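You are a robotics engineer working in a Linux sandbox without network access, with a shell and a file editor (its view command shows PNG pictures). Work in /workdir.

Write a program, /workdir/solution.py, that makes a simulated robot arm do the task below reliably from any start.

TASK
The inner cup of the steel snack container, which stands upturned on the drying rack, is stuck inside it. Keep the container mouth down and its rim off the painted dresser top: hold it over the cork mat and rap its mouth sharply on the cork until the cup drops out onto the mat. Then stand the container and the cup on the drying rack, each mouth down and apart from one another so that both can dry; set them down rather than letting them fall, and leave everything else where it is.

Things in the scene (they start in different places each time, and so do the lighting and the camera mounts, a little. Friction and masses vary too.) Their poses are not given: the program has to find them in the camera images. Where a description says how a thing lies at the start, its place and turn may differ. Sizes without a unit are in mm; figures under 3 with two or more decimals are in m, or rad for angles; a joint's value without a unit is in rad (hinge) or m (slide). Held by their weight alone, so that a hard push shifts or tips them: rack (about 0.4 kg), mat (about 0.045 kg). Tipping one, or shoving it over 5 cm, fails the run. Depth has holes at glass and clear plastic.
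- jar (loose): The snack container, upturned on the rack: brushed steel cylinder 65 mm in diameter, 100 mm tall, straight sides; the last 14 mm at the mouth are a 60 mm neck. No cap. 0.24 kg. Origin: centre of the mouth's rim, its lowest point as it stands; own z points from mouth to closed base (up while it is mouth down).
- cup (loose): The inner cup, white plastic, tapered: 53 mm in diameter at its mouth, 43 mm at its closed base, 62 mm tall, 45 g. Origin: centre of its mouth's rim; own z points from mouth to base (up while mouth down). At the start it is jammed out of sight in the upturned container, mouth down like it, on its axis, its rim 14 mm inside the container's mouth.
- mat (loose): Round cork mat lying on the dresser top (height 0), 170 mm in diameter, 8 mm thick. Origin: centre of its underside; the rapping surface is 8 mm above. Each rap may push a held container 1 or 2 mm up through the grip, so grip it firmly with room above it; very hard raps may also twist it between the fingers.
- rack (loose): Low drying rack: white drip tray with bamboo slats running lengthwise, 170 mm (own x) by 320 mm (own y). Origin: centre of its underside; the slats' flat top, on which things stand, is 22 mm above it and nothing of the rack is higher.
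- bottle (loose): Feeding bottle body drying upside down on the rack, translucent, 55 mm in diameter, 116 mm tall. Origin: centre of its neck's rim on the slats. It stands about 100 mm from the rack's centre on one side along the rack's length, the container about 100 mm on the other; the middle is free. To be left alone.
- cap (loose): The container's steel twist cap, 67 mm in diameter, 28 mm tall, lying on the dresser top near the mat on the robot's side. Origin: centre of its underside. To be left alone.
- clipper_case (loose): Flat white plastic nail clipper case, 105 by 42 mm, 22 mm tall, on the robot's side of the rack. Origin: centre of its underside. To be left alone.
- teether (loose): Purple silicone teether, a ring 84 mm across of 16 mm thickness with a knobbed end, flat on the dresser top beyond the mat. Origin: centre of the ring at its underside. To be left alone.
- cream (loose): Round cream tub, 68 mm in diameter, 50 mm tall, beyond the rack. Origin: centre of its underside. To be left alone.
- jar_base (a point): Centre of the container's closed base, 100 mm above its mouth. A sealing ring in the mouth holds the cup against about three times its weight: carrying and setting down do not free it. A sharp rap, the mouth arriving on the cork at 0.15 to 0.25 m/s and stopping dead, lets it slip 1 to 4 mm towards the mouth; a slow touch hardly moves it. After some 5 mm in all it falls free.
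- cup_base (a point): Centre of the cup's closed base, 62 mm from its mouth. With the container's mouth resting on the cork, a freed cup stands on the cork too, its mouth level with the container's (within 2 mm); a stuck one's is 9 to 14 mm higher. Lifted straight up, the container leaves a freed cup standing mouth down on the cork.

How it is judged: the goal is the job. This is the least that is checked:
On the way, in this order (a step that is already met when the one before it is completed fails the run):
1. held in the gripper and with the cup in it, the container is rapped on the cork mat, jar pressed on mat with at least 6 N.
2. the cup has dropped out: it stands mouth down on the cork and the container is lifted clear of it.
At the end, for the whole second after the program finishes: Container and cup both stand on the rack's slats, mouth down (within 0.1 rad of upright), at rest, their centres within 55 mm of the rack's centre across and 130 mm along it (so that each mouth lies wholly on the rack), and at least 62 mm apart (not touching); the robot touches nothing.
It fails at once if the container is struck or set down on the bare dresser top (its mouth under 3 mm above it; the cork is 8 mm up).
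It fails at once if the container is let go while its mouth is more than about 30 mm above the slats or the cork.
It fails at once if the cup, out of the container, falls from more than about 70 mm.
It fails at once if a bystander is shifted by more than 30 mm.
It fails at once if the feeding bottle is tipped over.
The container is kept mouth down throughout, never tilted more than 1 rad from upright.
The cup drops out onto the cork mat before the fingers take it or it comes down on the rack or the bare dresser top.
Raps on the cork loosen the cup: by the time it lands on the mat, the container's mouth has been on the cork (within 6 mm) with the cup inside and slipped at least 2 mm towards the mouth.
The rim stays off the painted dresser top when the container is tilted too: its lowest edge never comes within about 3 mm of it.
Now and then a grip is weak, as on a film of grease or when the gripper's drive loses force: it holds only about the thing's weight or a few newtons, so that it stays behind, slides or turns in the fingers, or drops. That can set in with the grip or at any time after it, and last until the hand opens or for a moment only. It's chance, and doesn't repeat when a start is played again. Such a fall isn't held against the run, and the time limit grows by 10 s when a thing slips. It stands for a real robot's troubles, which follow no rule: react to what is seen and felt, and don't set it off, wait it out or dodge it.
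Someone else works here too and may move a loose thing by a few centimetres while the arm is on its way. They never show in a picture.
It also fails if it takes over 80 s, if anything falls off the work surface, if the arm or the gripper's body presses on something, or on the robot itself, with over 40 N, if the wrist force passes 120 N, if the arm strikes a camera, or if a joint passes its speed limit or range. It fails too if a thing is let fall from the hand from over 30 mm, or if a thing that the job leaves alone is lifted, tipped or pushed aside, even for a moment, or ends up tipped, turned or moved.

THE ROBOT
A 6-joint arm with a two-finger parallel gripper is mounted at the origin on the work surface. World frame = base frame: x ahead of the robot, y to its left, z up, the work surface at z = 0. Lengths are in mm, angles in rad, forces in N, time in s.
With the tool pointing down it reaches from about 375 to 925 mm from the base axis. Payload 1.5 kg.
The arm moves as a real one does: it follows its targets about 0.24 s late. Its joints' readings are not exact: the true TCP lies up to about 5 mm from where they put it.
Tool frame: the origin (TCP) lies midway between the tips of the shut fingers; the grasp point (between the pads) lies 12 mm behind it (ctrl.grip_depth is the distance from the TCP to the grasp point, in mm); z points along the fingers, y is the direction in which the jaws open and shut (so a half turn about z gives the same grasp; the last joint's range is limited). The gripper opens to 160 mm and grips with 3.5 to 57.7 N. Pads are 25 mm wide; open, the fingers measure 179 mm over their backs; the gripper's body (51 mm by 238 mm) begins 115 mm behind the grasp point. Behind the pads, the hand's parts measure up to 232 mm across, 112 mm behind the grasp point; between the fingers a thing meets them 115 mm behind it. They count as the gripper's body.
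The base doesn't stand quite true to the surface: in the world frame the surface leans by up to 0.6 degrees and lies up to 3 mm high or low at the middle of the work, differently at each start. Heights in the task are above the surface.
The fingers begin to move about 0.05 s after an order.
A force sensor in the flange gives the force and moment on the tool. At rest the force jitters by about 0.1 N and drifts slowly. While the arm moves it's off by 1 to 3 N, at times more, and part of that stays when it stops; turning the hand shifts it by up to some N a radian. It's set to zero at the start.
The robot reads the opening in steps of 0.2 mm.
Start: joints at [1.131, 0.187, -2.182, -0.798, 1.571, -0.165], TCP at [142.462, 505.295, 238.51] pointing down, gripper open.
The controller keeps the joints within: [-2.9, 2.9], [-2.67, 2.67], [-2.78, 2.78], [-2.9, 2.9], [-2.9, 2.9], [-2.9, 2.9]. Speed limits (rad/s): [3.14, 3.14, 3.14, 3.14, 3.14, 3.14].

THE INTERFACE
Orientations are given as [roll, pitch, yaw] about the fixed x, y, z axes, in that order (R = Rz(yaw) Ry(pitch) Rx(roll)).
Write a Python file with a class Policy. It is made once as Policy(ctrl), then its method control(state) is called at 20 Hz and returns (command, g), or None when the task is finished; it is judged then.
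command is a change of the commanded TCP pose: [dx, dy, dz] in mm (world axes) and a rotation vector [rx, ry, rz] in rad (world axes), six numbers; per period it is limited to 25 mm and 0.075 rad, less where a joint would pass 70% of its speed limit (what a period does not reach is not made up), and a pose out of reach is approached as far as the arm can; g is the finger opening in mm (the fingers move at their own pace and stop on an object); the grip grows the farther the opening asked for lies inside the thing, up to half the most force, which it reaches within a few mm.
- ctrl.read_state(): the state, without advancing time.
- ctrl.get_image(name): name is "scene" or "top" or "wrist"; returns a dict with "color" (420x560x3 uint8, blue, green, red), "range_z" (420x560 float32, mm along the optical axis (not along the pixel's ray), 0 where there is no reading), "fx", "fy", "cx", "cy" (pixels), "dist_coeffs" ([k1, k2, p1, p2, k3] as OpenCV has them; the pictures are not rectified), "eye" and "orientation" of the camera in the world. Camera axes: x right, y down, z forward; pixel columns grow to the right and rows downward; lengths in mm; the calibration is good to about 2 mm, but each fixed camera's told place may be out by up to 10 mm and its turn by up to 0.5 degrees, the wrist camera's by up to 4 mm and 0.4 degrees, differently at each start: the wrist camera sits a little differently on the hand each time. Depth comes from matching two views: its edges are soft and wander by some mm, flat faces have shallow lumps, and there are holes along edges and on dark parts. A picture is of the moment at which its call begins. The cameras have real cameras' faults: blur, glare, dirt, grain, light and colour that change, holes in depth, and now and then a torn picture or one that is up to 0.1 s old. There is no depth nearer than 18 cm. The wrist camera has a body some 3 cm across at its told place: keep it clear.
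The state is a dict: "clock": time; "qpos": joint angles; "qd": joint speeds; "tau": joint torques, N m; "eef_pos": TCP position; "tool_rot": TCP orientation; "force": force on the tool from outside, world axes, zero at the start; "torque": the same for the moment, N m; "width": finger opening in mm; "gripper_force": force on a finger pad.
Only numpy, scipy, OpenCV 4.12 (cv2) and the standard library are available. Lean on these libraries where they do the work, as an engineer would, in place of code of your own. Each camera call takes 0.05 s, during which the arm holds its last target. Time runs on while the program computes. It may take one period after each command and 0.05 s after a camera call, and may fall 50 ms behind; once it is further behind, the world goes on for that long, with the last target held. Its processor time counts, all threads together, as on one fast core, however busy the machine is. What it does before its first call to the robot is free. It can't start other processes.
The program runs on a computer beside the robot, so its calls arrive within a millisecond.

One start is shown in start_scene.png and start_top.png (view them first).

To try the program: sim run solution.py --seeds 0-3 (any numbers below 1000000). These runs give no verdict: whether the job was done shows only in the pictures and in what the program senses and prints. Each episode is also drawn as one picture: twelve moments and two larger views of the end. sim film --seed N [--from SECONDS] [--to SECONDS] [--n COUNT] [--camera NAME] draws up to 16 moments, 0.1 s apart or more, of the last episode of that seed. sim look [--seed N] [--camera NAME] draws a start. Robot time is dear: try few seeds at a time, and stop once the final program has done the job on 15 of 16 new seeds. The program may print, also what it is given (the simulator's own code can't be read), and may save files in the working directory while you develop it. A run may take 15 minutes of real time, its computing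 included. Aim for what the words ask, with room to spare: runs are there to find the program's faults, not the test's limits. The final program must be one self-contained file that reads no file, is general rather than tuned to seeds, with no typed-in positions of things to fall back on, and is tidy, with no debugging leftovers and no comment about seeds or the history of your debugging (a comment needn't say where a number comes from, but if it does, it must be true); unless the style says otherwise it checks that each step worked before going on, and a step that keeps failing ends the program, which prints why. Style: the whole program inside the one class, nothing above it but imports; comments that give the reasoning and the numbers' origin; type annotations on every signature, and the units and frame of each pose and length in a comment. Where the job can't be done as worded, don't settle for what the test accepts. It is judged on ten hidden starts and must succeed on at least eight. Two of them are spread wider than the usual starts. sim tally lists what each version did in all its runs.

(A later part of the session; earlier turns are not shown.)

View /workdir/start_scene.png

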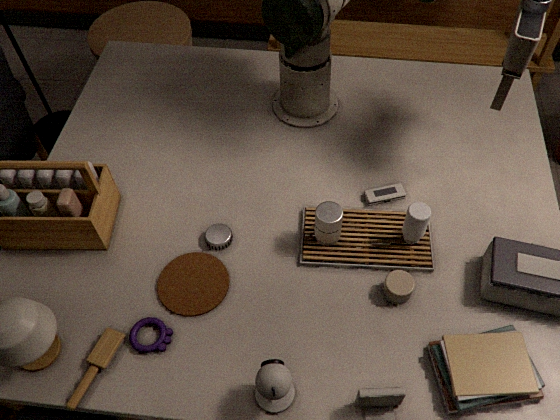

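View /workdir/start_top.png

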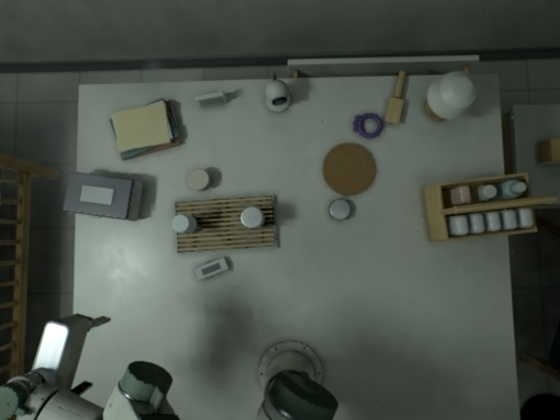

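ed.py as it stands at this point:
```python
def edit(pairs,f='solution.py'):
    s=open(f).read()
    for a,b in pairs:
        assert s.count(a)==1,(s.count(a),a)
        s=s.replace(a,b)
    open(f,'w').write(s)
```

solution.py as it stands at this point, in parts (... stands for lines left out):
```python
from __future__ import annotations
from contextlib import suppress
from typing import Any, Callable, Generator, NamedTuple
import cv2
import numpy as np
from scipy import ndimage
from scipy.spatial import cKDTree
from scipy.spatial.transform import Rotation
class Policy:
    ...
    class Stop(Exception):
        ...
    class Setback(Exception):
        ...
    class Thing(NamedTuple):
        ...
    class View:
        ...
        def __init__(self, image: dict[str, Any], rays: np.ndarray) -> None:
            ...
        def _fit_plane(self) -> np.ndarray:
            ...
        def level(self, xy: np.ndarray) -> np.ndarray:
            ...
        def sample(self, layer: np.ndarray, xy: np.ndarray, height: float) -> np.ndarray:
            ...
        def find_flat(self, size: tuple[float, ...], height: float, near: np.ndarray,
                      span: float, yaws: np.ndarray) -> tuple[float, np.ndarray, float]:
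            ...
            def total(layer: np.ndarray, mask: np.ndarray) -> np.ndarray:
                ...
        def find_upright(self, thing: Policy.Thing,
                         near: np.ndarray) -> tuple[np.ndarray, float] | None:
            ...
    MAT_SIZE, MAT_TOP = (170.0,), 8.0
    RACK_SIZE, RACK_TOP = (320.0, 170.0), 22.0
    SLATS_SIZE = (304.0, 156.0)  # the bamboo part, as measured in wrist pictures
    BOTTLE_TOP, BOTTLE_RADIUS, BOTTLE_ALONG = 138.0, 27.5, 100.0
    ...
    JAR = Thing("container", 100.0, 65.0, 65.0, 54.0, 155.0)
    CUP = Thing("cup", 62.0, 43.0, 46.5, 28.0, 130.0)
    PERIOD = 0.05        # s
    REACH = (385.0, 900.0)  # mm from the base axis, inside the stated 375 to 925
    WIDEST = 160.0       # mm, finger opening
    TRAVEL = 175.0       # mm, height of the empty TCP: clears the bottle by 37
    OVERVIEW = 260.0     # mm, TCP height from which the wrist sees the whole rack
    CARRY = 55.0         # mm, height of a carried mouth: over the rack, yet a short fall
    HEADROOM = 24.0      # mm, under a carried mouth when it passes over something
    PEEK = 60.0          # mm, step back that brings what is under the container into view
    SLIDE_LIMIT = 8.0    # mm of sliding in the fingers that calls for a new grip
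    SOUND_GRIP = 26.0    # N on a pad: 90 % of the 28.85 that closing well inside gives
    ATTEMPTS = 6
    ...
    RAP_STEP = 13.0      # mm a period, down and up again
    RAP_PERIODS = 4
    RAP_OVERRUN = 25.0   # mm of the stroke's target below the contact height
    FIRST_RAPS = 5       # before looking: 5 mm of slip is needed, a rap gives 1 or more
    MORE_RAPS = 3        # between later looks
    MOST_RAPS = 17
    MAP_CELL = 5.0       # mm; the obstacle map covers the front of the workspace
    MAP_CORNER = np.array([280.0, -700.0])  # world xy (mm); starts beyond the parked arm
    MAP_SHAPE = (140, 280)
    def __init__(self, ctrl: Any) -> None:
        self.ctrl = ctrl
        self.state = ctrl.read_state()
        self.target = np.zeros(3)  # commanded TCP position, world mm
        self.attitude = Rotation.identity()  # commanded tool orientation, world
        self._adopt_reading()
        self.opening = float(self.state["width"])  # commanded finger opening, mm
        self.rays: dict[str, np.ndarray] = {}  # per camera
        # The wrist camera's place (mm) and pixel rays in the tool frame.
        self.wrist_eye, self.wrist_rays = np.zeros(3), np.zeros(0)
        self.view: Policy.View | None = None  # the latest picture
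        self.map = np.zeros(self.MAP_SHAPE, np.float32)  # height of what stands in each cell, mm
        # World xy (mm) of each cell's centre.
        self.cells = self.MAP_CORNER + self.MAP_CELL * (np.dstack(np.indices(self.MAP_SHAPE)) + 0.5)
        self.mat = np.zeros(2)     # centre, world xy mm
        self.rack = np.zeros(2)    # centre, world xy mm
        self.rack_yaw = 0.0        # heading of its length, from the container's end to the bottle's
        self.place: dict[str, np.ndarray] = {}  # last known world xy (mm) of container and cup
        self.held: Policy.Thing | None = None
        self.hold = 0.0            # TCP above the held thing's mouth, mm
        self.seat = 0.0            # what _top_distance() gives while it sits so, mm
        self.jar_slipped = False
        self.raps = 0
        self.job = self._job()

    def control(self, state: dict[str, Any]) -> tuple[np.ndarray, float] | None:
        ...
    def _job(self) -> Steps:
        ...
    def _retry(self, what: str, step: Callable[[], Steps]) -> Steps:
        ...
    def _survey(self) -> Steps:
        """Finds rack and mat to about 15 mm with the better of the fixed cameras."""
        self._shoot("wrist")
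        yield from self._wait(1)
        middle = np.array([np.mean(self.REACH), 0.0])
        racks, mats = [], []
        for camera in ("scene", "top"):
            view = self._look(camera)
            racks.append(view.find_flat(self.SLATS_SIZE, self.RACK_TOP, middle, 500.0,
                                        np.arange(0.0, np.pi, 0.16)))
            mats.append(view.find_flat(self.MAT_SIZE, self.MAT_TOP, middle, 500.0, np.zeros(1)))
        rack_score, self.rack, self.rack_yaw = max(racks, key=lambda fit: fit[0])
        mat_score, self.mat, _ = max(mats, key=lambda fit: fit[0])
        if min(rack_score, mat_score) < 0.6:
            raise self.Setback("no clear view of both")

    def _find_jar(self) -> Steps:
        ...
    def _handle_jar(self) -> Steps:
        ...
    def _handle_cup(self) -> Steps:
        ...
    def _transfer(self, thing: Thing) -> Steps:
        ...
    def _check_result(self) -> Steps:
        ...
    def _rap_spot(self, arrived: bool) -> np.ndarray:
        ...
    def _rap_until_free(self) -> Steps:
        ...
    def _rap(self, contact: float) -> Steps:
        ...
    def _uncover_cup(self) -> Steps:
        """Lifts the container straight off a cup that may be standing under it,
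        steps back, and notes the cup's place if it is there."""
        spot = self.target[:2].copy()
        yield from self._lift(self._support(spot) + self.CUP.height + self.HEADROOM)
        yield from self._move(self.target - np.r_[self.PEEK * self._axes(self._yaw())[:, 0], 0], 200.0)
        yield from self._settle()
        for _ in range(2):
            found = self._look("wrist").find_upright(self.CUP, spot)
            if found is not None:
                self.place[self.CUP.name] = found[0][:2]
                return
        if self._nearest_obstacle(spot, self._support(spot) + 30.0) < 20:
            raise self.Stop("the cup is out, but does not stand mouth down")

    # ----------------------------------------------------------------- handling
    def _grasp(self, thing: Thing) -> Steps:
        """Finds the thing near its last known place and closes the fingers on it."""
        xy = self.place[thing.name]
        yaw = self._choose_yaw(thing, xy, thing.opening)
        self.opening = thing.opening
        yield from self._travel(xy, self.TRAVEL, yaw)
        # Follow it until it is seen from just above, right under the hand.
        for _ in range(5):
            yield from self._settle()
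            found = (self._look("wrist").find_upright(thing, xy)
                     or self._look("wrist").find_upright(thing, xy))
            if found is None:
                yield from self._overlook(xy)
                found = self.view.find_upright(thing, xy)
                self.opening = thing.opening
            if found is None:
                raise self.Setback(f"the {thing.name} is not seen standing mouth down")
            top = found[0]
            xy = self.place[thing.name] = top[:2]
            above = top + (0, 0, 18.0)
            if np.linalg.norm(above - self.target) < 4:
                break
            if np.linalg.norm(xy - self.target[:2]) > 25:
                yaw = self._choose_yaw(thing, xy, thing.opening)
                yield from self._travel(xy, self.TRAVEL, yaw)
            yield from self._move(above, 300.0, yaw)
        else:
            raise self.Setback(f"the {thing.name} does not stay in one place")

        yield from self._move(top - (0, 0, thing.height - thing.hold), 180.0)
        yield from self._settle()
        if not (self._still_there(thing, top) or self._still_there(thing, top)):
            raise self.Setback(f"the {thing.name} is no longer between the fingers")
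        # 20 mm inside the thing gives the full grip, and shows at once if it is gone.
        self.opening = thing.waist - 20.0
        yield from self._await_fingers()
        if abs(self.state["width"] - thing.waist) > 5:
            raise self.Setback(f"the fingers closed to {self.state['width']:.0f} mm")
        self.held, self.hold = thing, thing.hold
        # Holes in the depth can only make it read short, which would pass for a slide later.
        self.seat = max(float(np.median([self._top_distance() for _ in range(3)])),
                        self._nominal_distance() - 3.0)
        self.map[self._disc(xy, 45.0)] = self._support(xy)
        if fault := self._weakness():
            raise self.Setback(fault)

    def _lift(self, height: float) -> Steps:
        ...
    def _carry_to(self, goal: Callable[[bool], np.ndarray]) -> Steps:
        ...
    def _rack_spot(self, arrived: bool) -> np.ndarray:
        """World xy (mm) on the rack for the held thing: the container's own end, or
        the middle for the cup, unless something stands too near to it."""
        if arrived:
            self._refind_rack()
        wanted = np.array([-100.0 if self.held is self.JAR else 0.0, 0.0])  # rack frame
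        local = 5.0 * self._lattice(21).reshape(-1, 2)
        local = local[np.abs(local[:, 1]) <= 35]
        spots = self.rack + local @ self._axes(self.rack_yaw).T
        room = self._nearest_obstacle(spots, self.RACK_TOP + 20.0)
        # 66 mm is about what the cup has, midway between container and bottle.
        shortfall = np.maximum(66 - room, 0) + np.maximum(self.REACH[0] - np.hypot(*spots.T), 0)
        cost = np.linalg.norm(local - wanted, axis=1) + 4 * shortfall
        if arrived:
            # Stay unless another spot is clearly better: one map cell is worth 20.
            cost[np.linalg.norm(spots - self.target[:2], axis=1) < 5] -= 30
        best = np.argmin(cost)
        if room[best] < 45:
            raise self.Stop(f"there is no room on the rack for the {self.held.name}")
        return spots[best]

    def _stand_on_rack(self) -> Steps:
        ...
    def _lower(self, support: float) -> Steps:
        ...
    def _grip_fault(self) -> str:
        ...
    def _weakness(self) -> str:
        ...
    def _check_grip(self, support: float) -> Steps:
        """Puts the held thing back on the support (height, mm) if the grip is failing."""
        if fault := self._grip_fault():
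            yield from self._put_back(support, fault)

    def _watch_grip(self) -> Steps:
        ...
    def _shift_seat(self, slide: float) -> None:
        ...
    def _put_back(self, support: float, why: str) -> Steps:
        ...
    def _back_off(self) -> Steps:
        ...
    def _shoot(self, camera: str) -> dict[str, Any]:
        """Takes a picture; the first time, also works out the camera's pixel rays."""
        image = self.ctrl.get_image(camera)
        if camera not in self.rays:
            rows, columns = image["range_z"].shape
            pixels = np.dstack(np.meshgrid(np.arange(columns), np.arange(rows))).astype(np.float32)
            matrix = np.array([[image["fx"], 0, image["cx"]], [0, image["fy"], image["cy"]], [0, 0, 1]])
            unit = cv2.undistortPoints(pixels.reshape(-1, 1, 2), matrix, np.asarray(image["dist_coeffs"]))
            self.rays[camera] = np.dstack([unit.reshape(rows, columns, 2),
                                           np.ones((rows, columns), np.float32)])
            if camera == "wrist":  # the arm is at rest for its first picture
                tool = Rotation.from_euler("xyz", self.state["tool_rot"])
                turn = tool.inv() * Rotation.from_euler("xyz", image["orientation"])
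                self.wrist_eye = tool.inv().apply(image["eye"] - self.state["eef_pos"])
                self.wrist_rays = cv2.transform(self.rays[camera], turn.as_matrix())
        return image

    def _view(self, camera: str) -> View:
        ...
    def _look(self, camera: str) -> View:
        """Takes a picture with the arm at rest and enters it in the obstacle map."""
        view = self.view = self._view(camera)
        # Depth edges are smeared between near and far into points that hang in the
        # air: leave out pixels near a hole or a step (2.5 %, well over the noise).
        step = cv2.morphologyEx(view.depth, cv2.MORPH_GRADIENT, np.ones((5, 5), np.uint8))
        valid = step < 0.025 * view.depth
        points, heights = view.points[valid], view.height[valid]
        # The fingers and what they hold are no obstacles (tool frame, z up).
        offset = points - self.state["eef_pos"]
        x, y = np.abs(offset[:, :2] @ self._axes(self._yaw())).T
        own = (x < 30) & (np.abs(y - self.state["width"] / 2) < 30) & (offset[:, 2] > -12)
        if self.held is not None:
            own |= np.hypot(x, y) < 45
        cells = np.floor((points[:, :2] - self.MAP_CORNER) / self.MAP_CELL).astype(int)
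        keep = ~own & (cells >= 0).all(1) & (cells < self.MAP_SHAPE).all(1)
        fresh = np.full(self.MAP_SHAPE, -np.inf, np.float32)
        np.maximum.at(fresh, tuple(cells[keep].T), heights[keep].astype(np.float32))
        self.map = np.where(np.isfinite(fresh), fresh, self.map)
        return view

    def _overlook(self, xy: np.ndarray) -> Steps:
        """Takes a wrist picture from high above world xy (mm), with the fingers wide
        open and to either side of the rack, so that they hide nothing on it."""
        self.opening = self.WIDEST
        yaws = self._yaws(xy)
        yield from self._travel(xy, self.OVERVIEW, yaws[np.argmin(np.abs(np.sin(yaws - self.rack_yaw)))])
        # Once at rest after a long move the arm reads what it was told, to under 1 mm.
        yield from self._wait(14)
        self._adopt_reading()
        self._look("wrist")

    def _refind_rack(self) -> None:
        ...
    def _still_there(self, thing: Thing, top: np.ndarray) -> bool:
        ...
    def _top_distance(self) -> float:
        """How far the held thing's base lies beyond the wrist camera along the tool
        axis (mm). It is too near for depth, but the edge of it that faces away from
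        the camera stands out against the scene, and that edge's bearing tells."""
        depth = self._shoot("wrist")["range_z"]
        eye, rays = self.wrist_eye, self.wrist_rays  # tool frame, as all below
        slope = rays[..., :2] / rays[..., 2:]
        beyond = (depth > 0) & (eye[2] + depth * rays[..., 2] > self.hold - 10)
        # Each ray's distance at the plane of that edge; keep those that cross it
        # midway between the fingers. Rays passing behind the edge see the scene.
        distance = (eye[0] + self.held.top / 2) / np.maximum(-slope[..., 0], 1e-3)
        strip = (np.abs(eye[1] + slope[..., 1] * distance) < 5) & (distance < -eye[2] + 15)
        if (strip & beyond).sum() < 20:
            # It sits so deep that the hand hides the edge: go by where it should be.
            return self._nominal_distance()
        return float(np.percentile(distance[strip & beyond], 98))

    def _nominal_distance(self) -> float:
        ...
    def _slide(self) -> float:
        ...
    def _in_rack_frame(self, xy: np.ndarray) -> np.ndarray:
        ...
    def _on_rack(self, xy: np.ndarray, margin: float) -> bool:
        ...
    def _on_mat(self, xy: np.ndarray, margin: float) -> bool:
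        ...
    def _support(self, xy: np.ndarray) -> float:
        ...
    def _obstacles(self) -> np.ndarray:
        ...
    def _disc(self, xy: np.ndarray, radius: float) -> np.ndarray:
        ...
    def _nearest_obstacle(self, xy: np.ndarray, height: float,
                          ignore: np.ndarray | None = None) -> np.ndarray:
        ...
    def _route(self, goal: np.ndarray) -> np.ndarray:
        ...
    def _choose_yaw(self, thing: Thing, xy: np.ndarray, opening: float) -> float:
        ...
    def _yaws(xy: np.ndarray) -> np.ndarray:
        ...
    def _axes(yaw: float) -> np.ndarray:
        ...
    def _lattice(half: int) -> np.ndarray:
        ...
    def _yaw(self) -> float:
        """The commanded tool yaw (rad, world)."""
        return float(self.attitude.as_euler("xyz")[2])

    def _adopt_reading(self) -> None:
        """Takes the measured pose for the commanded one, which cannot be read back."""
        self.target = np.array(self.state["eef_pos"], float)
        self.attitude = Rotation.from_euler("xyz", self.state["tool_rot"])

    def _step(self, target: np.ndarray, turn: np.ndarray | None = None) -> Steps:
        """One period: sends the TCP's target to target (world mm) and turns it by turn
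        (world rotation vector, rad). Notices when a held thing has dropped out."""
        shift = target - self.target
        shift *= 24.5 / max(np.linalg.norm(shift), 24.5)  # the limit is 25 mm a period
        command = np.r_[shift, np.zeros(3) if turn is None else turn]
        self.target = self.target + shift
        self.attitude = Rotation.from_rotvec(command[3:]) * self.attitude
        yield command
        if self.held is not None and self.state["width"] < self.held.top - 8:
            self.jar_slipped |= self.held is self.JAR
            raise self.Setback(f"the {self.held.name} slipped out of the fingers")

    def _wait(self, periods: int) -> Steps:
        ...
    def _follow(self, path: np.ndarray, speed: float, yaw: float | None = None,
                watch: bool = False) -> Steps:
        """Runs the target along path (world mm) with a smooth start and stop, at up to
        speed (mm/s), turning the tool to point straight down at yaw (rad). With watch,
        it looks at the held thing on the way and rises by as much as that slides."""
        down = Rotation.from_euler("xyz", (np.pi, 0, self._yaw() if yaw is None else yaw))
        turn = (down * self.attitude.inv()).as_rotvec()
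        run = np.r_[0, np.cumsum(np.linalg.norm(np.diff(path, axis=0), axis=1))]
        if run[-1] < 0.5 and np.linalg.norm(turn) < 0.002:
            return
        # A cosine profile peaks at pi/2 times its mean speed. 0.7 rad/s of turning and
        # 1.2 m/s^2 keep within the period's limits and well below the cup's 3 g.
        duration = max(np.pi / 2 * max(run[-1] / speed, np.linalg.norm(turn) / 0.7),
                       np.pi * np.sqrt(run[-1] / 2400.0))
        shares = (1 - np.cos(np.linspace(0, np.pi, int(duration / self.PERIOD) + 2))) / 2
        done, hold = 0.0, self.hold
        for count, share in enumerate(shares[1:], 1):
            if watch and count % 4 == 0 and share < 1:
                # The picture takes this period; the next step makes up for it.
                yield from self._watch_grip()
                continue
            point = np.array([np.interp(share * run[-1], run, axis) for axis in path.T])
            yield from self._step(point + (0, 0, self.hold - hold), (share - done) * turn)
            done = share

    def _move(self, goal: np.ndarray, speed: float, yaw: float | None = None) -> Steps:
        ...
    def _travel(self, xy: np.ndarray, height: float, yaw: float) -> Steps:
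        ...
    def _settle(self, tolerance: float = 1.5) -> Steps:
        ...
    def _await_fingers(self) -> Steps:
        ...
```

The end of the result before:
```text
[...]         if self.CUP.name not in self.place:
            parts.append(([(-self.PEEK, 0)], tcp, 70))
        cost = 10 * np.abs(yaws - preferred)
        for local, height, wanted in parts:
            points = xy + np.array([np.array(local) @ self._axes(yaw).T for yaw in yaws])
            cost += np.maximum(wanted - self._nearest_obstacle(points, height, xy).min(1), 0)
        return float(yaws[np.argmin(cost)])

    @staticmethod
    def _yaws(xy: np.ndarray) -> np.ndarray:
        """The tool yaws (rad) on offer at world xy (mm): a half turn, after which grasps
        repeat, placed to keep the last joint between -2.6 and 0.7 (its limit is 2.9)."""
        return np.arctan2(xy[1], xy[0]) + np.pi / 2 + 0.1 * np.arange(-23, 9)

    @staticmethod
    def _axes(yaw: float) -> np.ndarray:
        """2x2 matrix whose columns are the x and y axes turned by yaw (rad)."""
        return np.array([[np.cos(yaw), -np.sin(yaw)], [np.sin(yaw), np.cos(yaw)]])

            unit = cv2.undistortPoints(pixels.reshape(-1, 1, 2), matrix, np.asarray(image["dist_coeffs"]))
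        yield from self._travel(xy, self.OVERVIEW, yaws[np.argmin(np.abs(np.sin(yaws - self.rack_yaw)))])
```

```bash
cd /workdir; cat > e6.py <<'E'
from ed import edit
edit([
('''        """The commanded tool yaw (rad, world)."""
        return float(self.attitude.as_euler("xyz")[2])
''','''        """The commanded tool yaw (rad, world). It wraps at -2.3, outside all that _yaws
        offers, so that differences of yaws never turn the last joint the wrong way."""
        return float((self.attitude.as_euler("xyz")[2] + 2.3) % (2 * np.pi) - 2.3)
'''),
('''turn: np.ndarray | None = None) -> Steps:
        """One period: sends the TCP's target to target (world mm) and turns it by turn
        (world rotation vector, rad). Notices when a held thing has dropped out."""
''','''attitude: Rotation | None = None) -> Steps:
        """One period: commands the TCP to target (world mm) and, if given, the tool to
        attitude (world). Notices when a held thing has dropped out."""
        attitude = self.attitude if attitude is None else attitude
'''),
('''        command = np.r_[shift, np.zeros(3) if turn is None else turn]
        self.target = self.target + shift
        self.attitude = Rotation.from_rotvec(command[3:]) * self.attitude
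''','''        command = np.r_[shift, (attitude * self.attitude.inv()).as_rotvec()]
        self.target, self.attitude = self.target + shift, attitude
'''),
('''        down = Rotation.from_euler("xyz", (np.pi, 0, self._yaw() if yaw is None else yaw))
        turn = (down * self.attitude.inv()).as_rotvec()
''','''        start = self._yaw()
        turn = 0.0 if yaw is None else yaw - start
'''),
('run[-1] < 0.5 and np.linalg.norm(turn) < 0.002','run[-1] < 0.5 and abs(turn) < 0.002'),
('np.linalg.norm(turn) / 0.7','abs(turn) / 0.7'),
('        done, hold = 0.0, self.hold\n','        hold = self.hold\n'),
('''            yield from self._step(point + (0, 0, self.hold - hold), (share - done) * turn)
            done = share
''','''            down = Rotation.from_euler("xyz", (np.pi, 0, start + share * turn))
            yield from self._step(point + (0, 0, self.hold - hold), down)
'''),
('''        """Puts the held thing back on the support (height, mm) if the grip is failing."""
        if fault := self._grip_fault():
''','''        """Puts the held thing back on the support (height, mm) if the grip is failing,
        but never the container on the paint."""
        fault = self._grip_fault()
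        if fault and (support > 0 or self.held is self.CUP):
'''),
('''        if self._nearest_obstacle(spot, self._support(spot) + 30.0) < 20:
            raise self.Stop("the cup is out, but does not stand mouth down")
''','''        if self._nearest_obstacle(spot, self._support(spot) + 30.0) < 20:
            # Something is there, so no more raps; _grasp will have a better look.
            self.place[self.CUP.name] = spot
'''),
('''            unit = cv2.undistortPoints(pixels.reshape(-1, 1, 2), matrix, np.asarray(image["dist_coeffs"]))
''','''            unit = cv2.undistortPoints(pixels.reshape(-1, 1, 2), matrix,
                                       np.asarray(image["dist_coeffs"]))
'''),
('''        yield from self._travel(xy, self.OVERVIEW, yaws[np.argmin(np.abs(np.sin(yaws - self.rack_yaw)))])
''','''        along_rack = yaws[np.argmin(np.abs(np.sin(yaws - self.rack_yaw)))]
        yield from self._travel(xy, self.OVERVIEW, along_rack)
'''),
('''        self._shoot("wrist")
        yield''','''        self._shoot("wrist")  # notes the camera's mount while the arm is still parked
        yield'''),
('''            top = found[0]
''','''            top = found[0]  # centre of its base, world mm
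'''),
('''            above = top + (0, 0, 18.0)
''','''            above = top + (0, 0, 18.0)  # fingertips just clear, the base still within depth range
'''),
("# heading of its length, from the container's end to the bottle's","# rad, world: along it, from the container's end to the bottle's"),
('''        # The fingers and what they hold are no obstacles (tool frame, z up).
''','''        # The fingers and what they hold are no obstacles. mm from the TCP: x and y
        # along the tool's axes, z up.
'''),
('''        local = 5.0 * self._lattice(21).reshape(-1, 2)
''','''        # Candidates (rack frame, mm) keep 25 mm inside the task's limit along, 20 across.
        local = 5.0 * self._lattice(21).reshape(-1, 2)
'''),
])
E
python3 e6.py; sed -n 1,30p solution.py; rm -f data/r_*; sim run solution.py --seeds 100-107
```

```text
from __future__ import annotations

from contextlib import suppress
from typing import Any, Callable, Generator, NamedTuple

import cv2
import numpy as np
from scipy import ndimage
from scipy.spatial import cKDTree
from scipy.spatial.transform import Rotation


class Policy:
    """Raps the stuck cup out of the container on the cork, then racks both.

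    Units are mm, rad, N and s. Positions are in the world (base) frame unless
    a comment says "tool frame". A "height" is measured from the fitted dresser
    top, a "z" from the world origin. The tool always points straight down, so
    its pose is a TCP position and a yaw (the heading of the tool's x axis).

    The job is one generator: every value it yields is one period's command.
    """

    class Stop(Exception):
        """The job cannot go on; the message says why."""

    class Setback(Exception):
        """A step did not work; the thing is to be let go and taken afresh."""

    class Thing(NamedTuple):
seed 100: ran (37.42 s, 0.47 s of it while the program computed)
  peaks (forces smoothed over 0.04 s; joint_speed as a share of its limit): {'wrist_N': 35.69, 'joint_speed': 0.36}
  printed:
    Done: container and cup stand mouth down on the rack.
seed 101: ran (42.91 s, 0.46 s of it while the program computed)
  peaks (forces smoothed over 0.04 s; joint_speed as a share of its limit): {'wrist_N': 35.01, 'joint_speed': 0.38}
  printed:
    Done: container and cup stand mouth down on the rack.
seed 102: ran (46.8 s, 0.4 s of it while the program computed)
  peaks (forces smoothed over 0.04 s; joint_speed as a share of its limit): {'wrist_N': 31.22, 'joint_speed': 0.29}
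  printed:
    Done: container and cup stand mouth down on the rack.
seed 103: ran (46.05 s, 0.4 s of it while the program computed)
  peaks (forces smoothed over 0.04 s; joint_speed as a share of its limit): {'wrist_N': 35.63, 'joint_speed': 0.32}
  printed:
    Done: container and cup stand mouth down on the rack.
seed 104: ran (39.18 s, 0.42 s of it while the program computed)
  peaks (forces smoothed over 0.04 s; joint_speed as a share of its limit): {'wrist_N': 47.43, 'joint_speed': 0.36}
  printed:
    Done: container and cup stand mouth down on the rack.
seed 105: ran (39.93 s, 0.38 s of it while the program computed)
  peaks (forces smoothed over 0.04 s; joint_speed as a share of its limit): {'wrist_N': 35.78, 'joint_speed': 0.41}
  printed:
    Done: container and cup stand mouth down on the rack.
seed 106: ran (43.68 s, 0.48 s of it while the program computed)
  peaks (forces smoothed over 0.04 s; joint_speed as a share of its limit): {'wrist_N': 30.37, 'joint_speed': 0.36}
  printed:
    Done: container and cup stand mouth down on the rack.
seed 107: ran (45.29 s, 0.49 s of it while the program computed)
  peaks (forces smoothed over 0.04 s; joint_speed as a share of its limit): {'wrist_N': 43.74, 'joint_speed': 0.44}
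  printed:
    30.1 s, racking the cup: the grip has sunk to 4 N.
    Done: container and cup stand mouth down on the rack.
seed 100 drawn, picture: /workdir/pics/film_56_100.png
seed 101 drawn, picture: /workdir/pics/film_56_101.png
seed 102 drawn, picture: /workdir/pics/film_56_102.png
seed 103 drawn, picture: /workdir/pics/film_56_103.png
seed 104 drawn, picture: /workdir/pics/film_56_104.png
seed 105 drawn, picture: /workdir/pics/film_56_105.png
seed 106 drawn, picture: /workdir/pics/film_56_106.png
seed 107 drawn, picture: /workdir/pics/film_56_107.png
8 run
```

```bash
cd /workdir; sim run solution.py --seeds 108-115 | grep -v drawn; python3 -c "
import cv2,glob,numpy as np
for name,r in (('a',range(100,108)),('b',range(108,116))):
    T=[]
    for s in r:
        f=cv2.imread(glob.glob(f'pics/film_*_{s}.png')[0])
        T.append(np.hstack([f[:225,:300],f[225:450,300:600],cv2.resize(f[675:,:600],(300,225),interpolation=cv2.INTER_AREA)]))
    cv2.imwrite(name+'.png',np.vstack([np.hstack(T[i:i+2]) for i in range(0,8,2)]))
cv2.imwrite('m.png',np.vstack([cv2.imread('a.png'),cv2.imread('b.png')]))"
```

View /workdir/m.png

```text
seed 108: ran (49.13 s, 0.38 s of it while the program computed)
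  peaks (forces smoothed over 0.04 s; joint_speed as a share of its limit): {'wrist_N': 49.32, 'joint_speed': 0.32}
  printed:
    Done: container and cup stand mouth down on the rack.
seed 109: ran (54.53 s, 0.53 s of it while the program computed)
  peaks (forces smoothed over 0.04 s; joint_speed as a share of its limit): {'wrist_N': 34.79, 'joint_speed': 0.35}
  printed:
    34.3 s, racking the cup: the grip has sunk to 20 N.
    39.2 s, racking the cup: the grip has sunk to 8 N.
    Done: container and cup stand mouth down on the rack.
seed 110: ran (44.45 s, 0.45 s of it while the program computed)
  peaks (forces smoothed over 0.04 s; joint_speed as a share of its limit): {'wrist_N': 31.07, 'joint_speed': 0.34}
  printed:
    Done: container and cup stand mouth down on the rack.
seed 111: ran (40.15 s, 0.5 s of it while the program computed)
  peaks (forces smoothed over 0.04 s; joint_speed as a share of its limit): {'wrist_N': 41.8, 'joint_speed': 0.39}
  printed:
    Done: container and cup stand mouth down on the rack.
seed 112: ran (43.72 s, 0.47 s of it while the program computed)
  peaks (forces smoothed over 0.04 s; joint_speed as a share of its limit): {'wrist_N': 47.75, 'joint_speed': 0.36}
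  printed:
    Done: container and cup stand mouth down on the rack.
seed 113: ran (38.47 s, 0.42 s of it while the program computed)
  peaks (forces smoothed over 0.04 s; joint_speed as a share of its limit): {'wrist_N': 41.94, 'joint_speed': 0.41}
  printed:
    Done: container and cup stand mouth down on the rack.
seed 114: ran (44.71 s, 0.41 s of it while the program computed)
  peaks (forces smoothed over 0.04 s; joint_speed as a share of its limit): {'wrist_N': 34.26, 'joint_speed': 0.41}
  printed:
    29.8 s, racking the cup: the grip has sunk to 8 N.
    Done: container and cup stand mouth down on the rack.
seed 115: ran (41.2 s, 0.6 s of it while the program computed)
  peaks (forces smoothed over 0.04 s; joint_speed as a share of its limit): {'wrist_N': 29.65, 'joint_speed': 0.44}
  printed:
    Done: container and cup stand mouth down on the rack.
8 run
```

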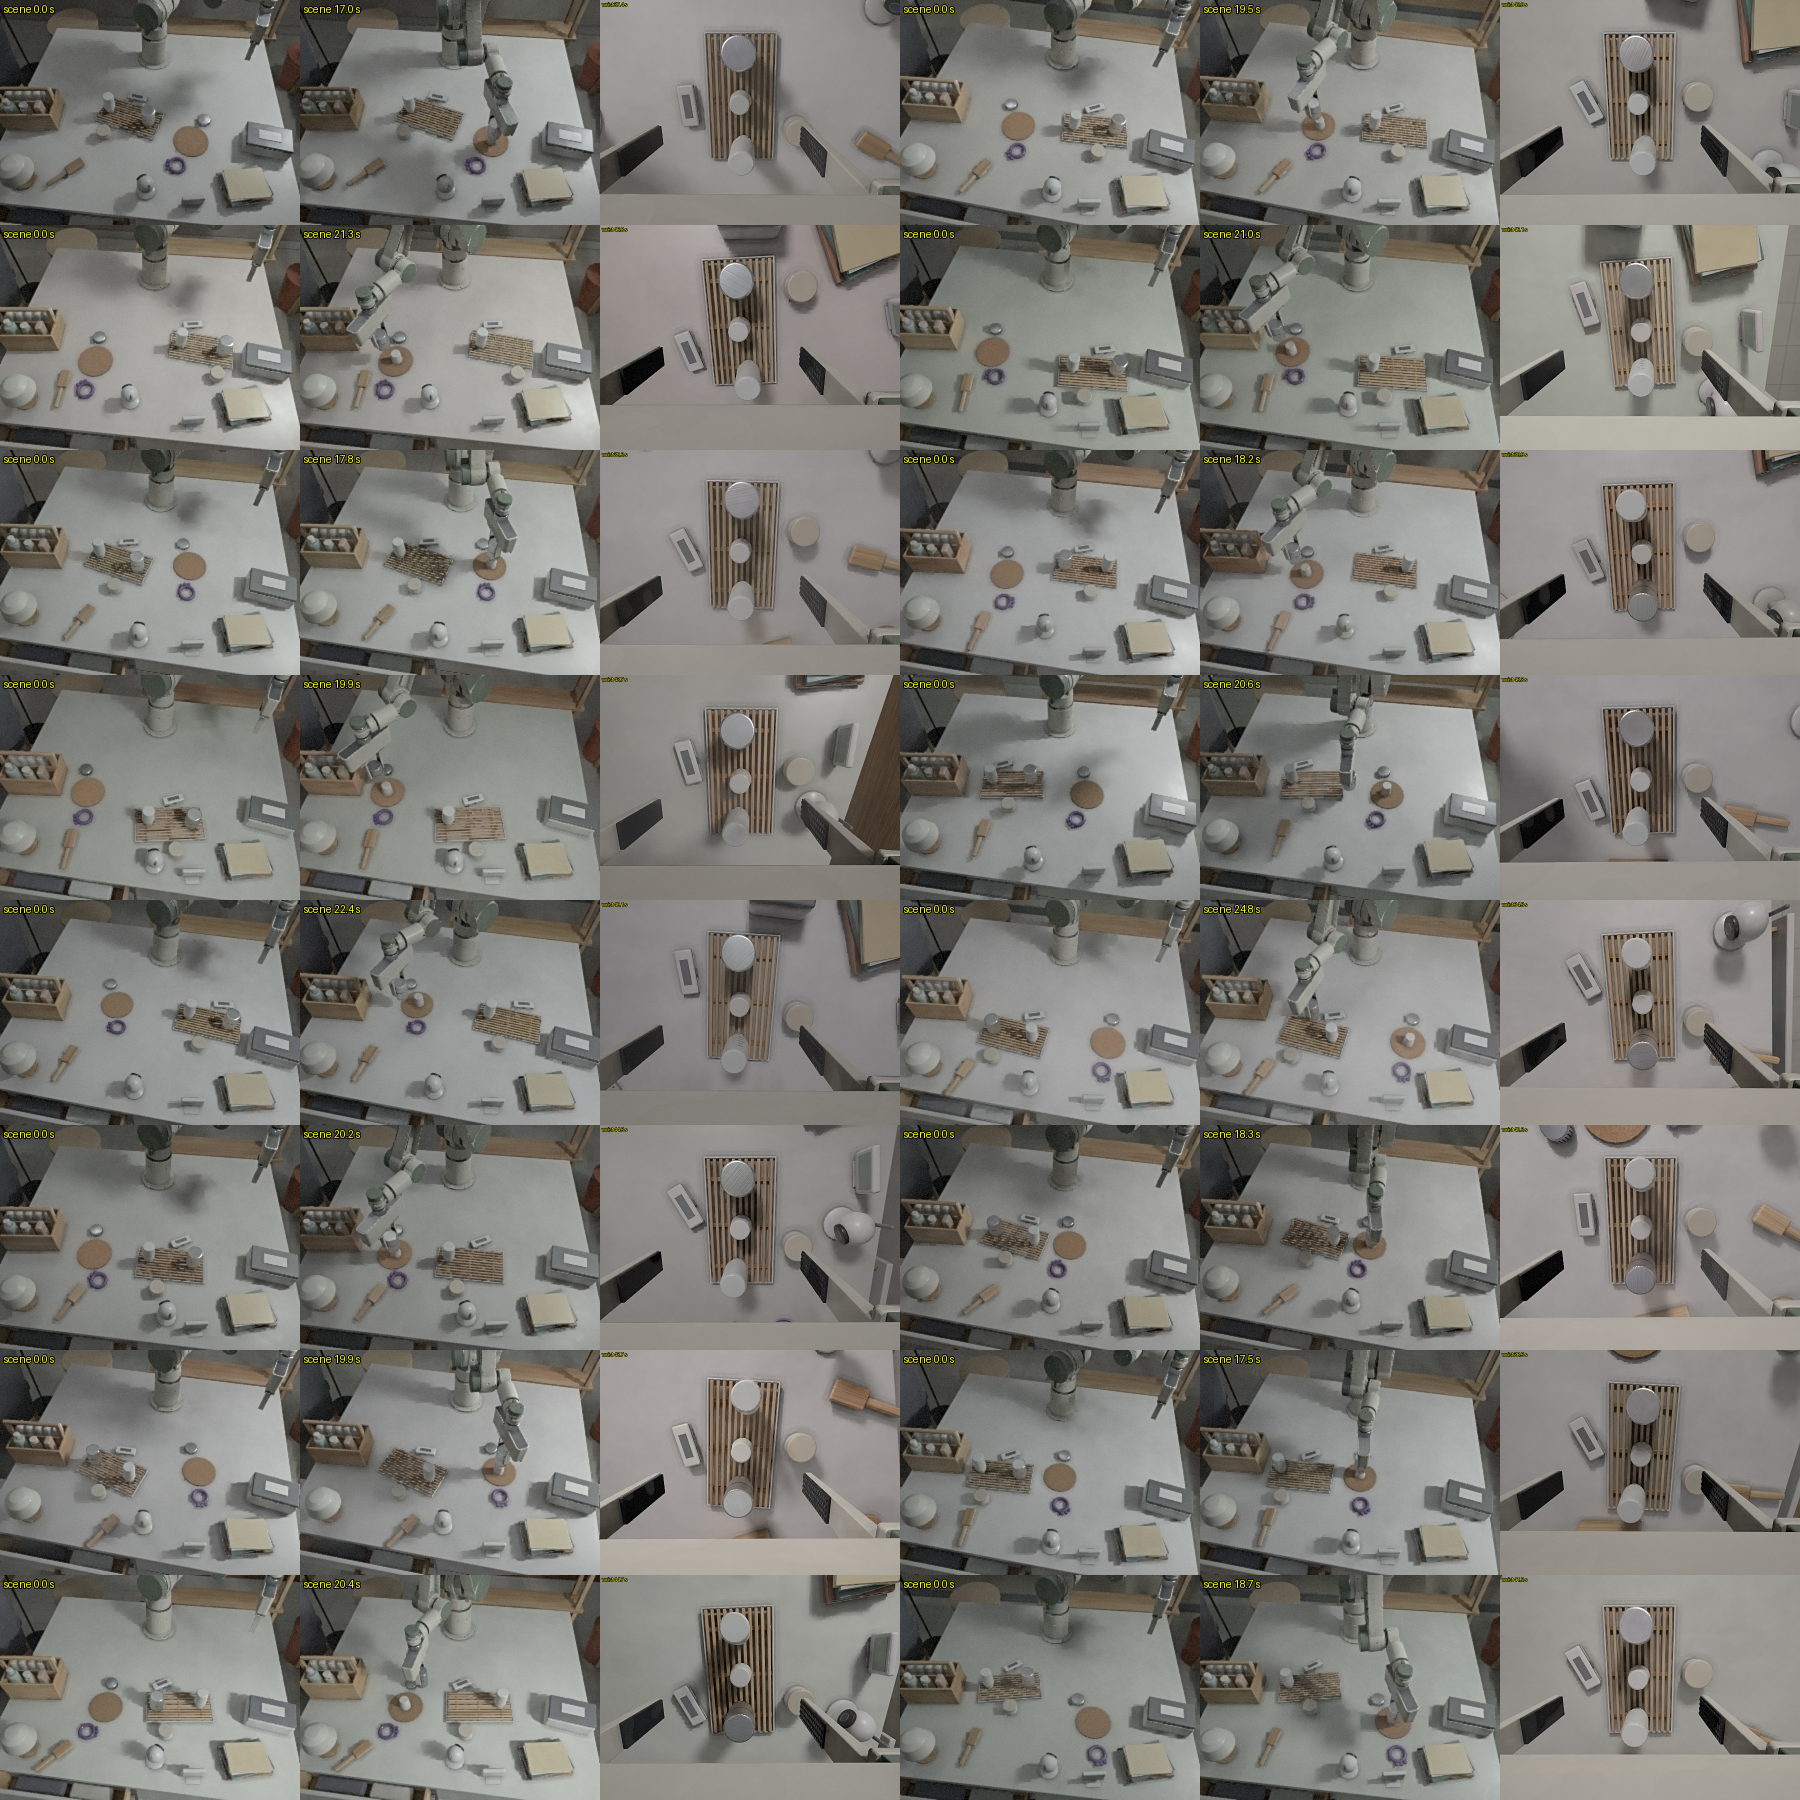

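```bash
cd /workdir; python3 -c "
import cv2,glob,numpy as np
T=[]
for s in range(100,116):
    f=cv2.cvtColor(cv2.imread(glob.glob(f'pics/film_*_{s}.png')[0]),cv2.COLOR_BGR2GRAY)
    a,b=f[:225,:300],f[450:675,900:]
    T.append(cv2.resize(np.dstack([b,b,a])[55:],None,fx=1.6,fy=1.6,interpolation=cv2.INTER_CUBIC))
cv2.imwrite('m.png',np.vstack([np.hstack(T[i:i+4]) for i in range(0,16,4)]))"; sim tally | tail -8; python3 - <<'E'
import ast
t=ast.parse(open('/workdir/solution.py').read())
print([type(n).__name__ for n in t.body])
print('unannotated:',[n.name for n in ast.walk(t) if isinstance(n,ast.FunctionDef) and (n.returns is None or any(a.annotation is None and a.arg!='self' for a in n.args.args))])
E
rm -rf f_*.py e[0-9].py t[0-9].py p1.py idn.py probe*.py dbg.py a.png b.png map*.png data __pycache__
```

View /workdir/m.png

```text
version 15, f_cuprack.py: 1 runs, on seeds 16; peak wrist force 41 N, highest fall 14 mm, largest shift of a thing to be left alone 0 mm
version 16, f_blip.py: 1 runs, on seeds 12; peak wrist force 10 N, highest fall 14 mm, largest shift of a thing to be left alone 0 mm
version 17, f_blip2.py: 1 runs, on seeds 13; peak wrist force 36 N, highest fall 2 mm, largest shift of a thing to be left alone 0 mm
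version 18, dbg.py: 10 runs, on seeds 20-29; peak wrist force 52 N, highest fall 6 mm, largest shift of a thing to be left alone 0 mm
version 19, f_moved.py: 2 runs, on seeds 30-31; peak wrist force 41 N, highest fall 2 mm, largest shift of a thing to be left alone 0 mm
version 20, dbg.py: 1 runs, on seeds 28; peak wrist force 33 N, highest fall 3 mm, largest shift of a thing to be left alone 0 mm
version 21, f_weak.py: 1 runs, on seeds 32; peak wrist force 28 N, highest fall 4 mm, largest shift of a thing to be left alone 0 mm
version 22, solution.py as it stands: 16 runs, on seeds 100-115; peak wrist force 49 N, highest fall 7 mm, largest shift of a thing to be left alone 0 mm
['ImportFrom', 'ImportFrom', 'ImportFrom', 'Import', 'Import', 'ImportFrom', 'ImportFrom', 'ImportFrom', 'ClassDef']
unannotated: []
```

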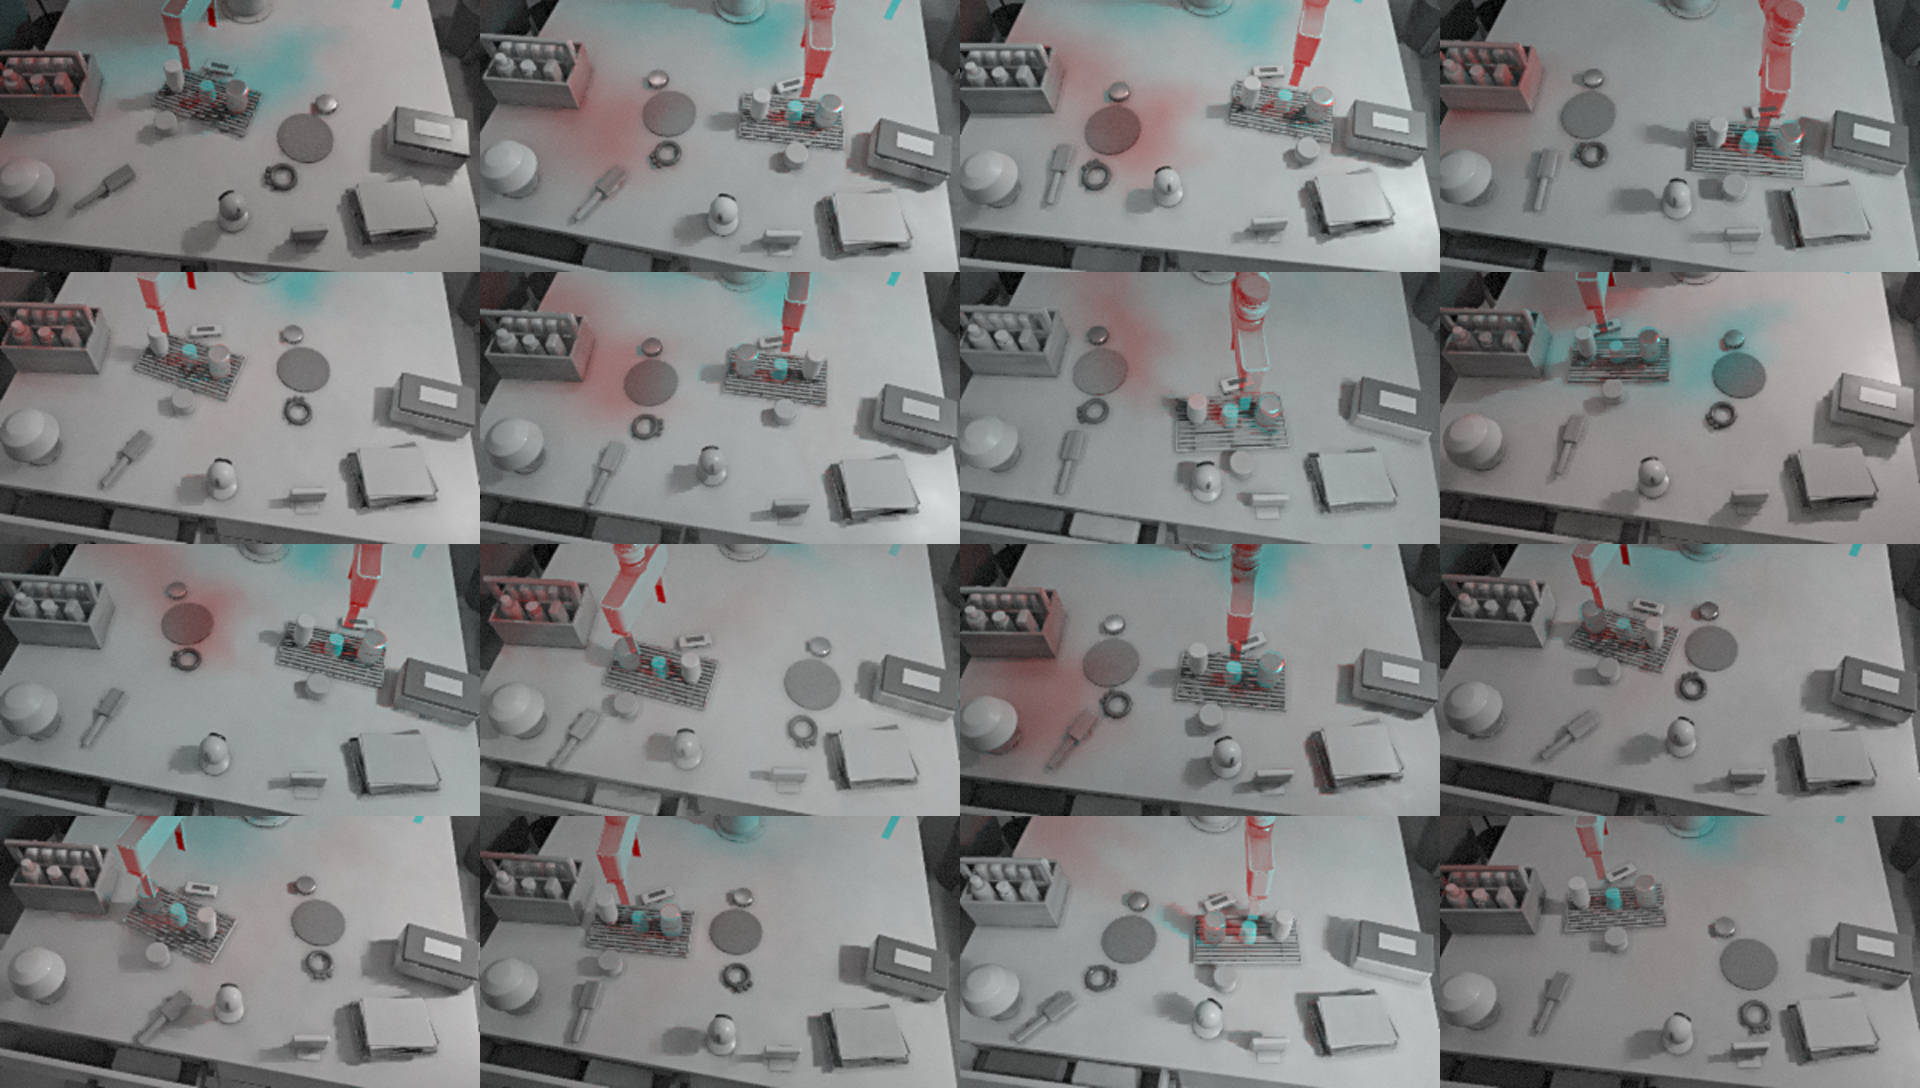

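```bash
cd /workdir; sim tally; ls
```

```text
versions 1-10: 27 runs
version 11, f_blip.py: 1 runs, on seeds 12; peak wrist force 40 N, highest fall 2 mm, largest shift of a thing to be left alone 0 mm
version 12, f_blip2.py: 1 runs, on seeds 13; peak wrist force 36 N, highest fall 2 mm, largest shift of a thing to be left alone 0 mm
version 13, f_cupweak.py: 1 runs, on seeds 14; peak wrist force 33 N, highest fall 3 mm, largest shift of a thing to be left alone 0 mm
version 14, f_matdrop.py: 1 runs, on seeds 15; peak wrist force 30 N, highest fall 42 mm, largest shift of a thing to be left alone 0 mm
version 15, f_cuprack.py: 1 runs, on seeds 16; peak wrist force 41 N, highest fall 14 mm, largest shift of a thing to be left alone 0 mm
version 16, f_blip.py: 1 runs, on seeds 12; peak wrist force 10 N, highest fall 14 mm, largest shift of a thing to be left alone 0 mm
version 17, f_blip2.py: 1 runs, on seeds 13; peak wrist force 36 N, highest fall 2 mm, largest shift of a thing to be left alone 0 mm
version 18, dbg.py: 10 runs, on seeds 20-29; peak wrist force 52 N, highest fall 6 mm, largest shift of a thing to be left alone 0 mm
version 19, f_moved.py: 2 runs, on seeds 30-31; peak wrist force 41 N, highest fall 2 mm, largest shift of a thing to be left alone 0 mm
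version 20, dbg.py: 1 runs, on seeds 28; peak wrist force 33 N, highest fall 3 mm, largest shift of a thing to be left alone 0 mm
version 21, f_weak.py: 1 runs, on seeds 32; peak wrist force 28 N, highest fall 4 mm, largest shift of a thing to be left alone 0 mm
version 22, solution.py as it stands: 16 runs, on seeds 100-115; peak wrist force 49 N, highest fall 7 mm, largest shift of a thing to be left alone 0 mm
dbgtail.py
ed.py
fault.sh
go.sh
m.png
pics
show.py
solution.py
start_scene.png
start_top.png
util.py
```

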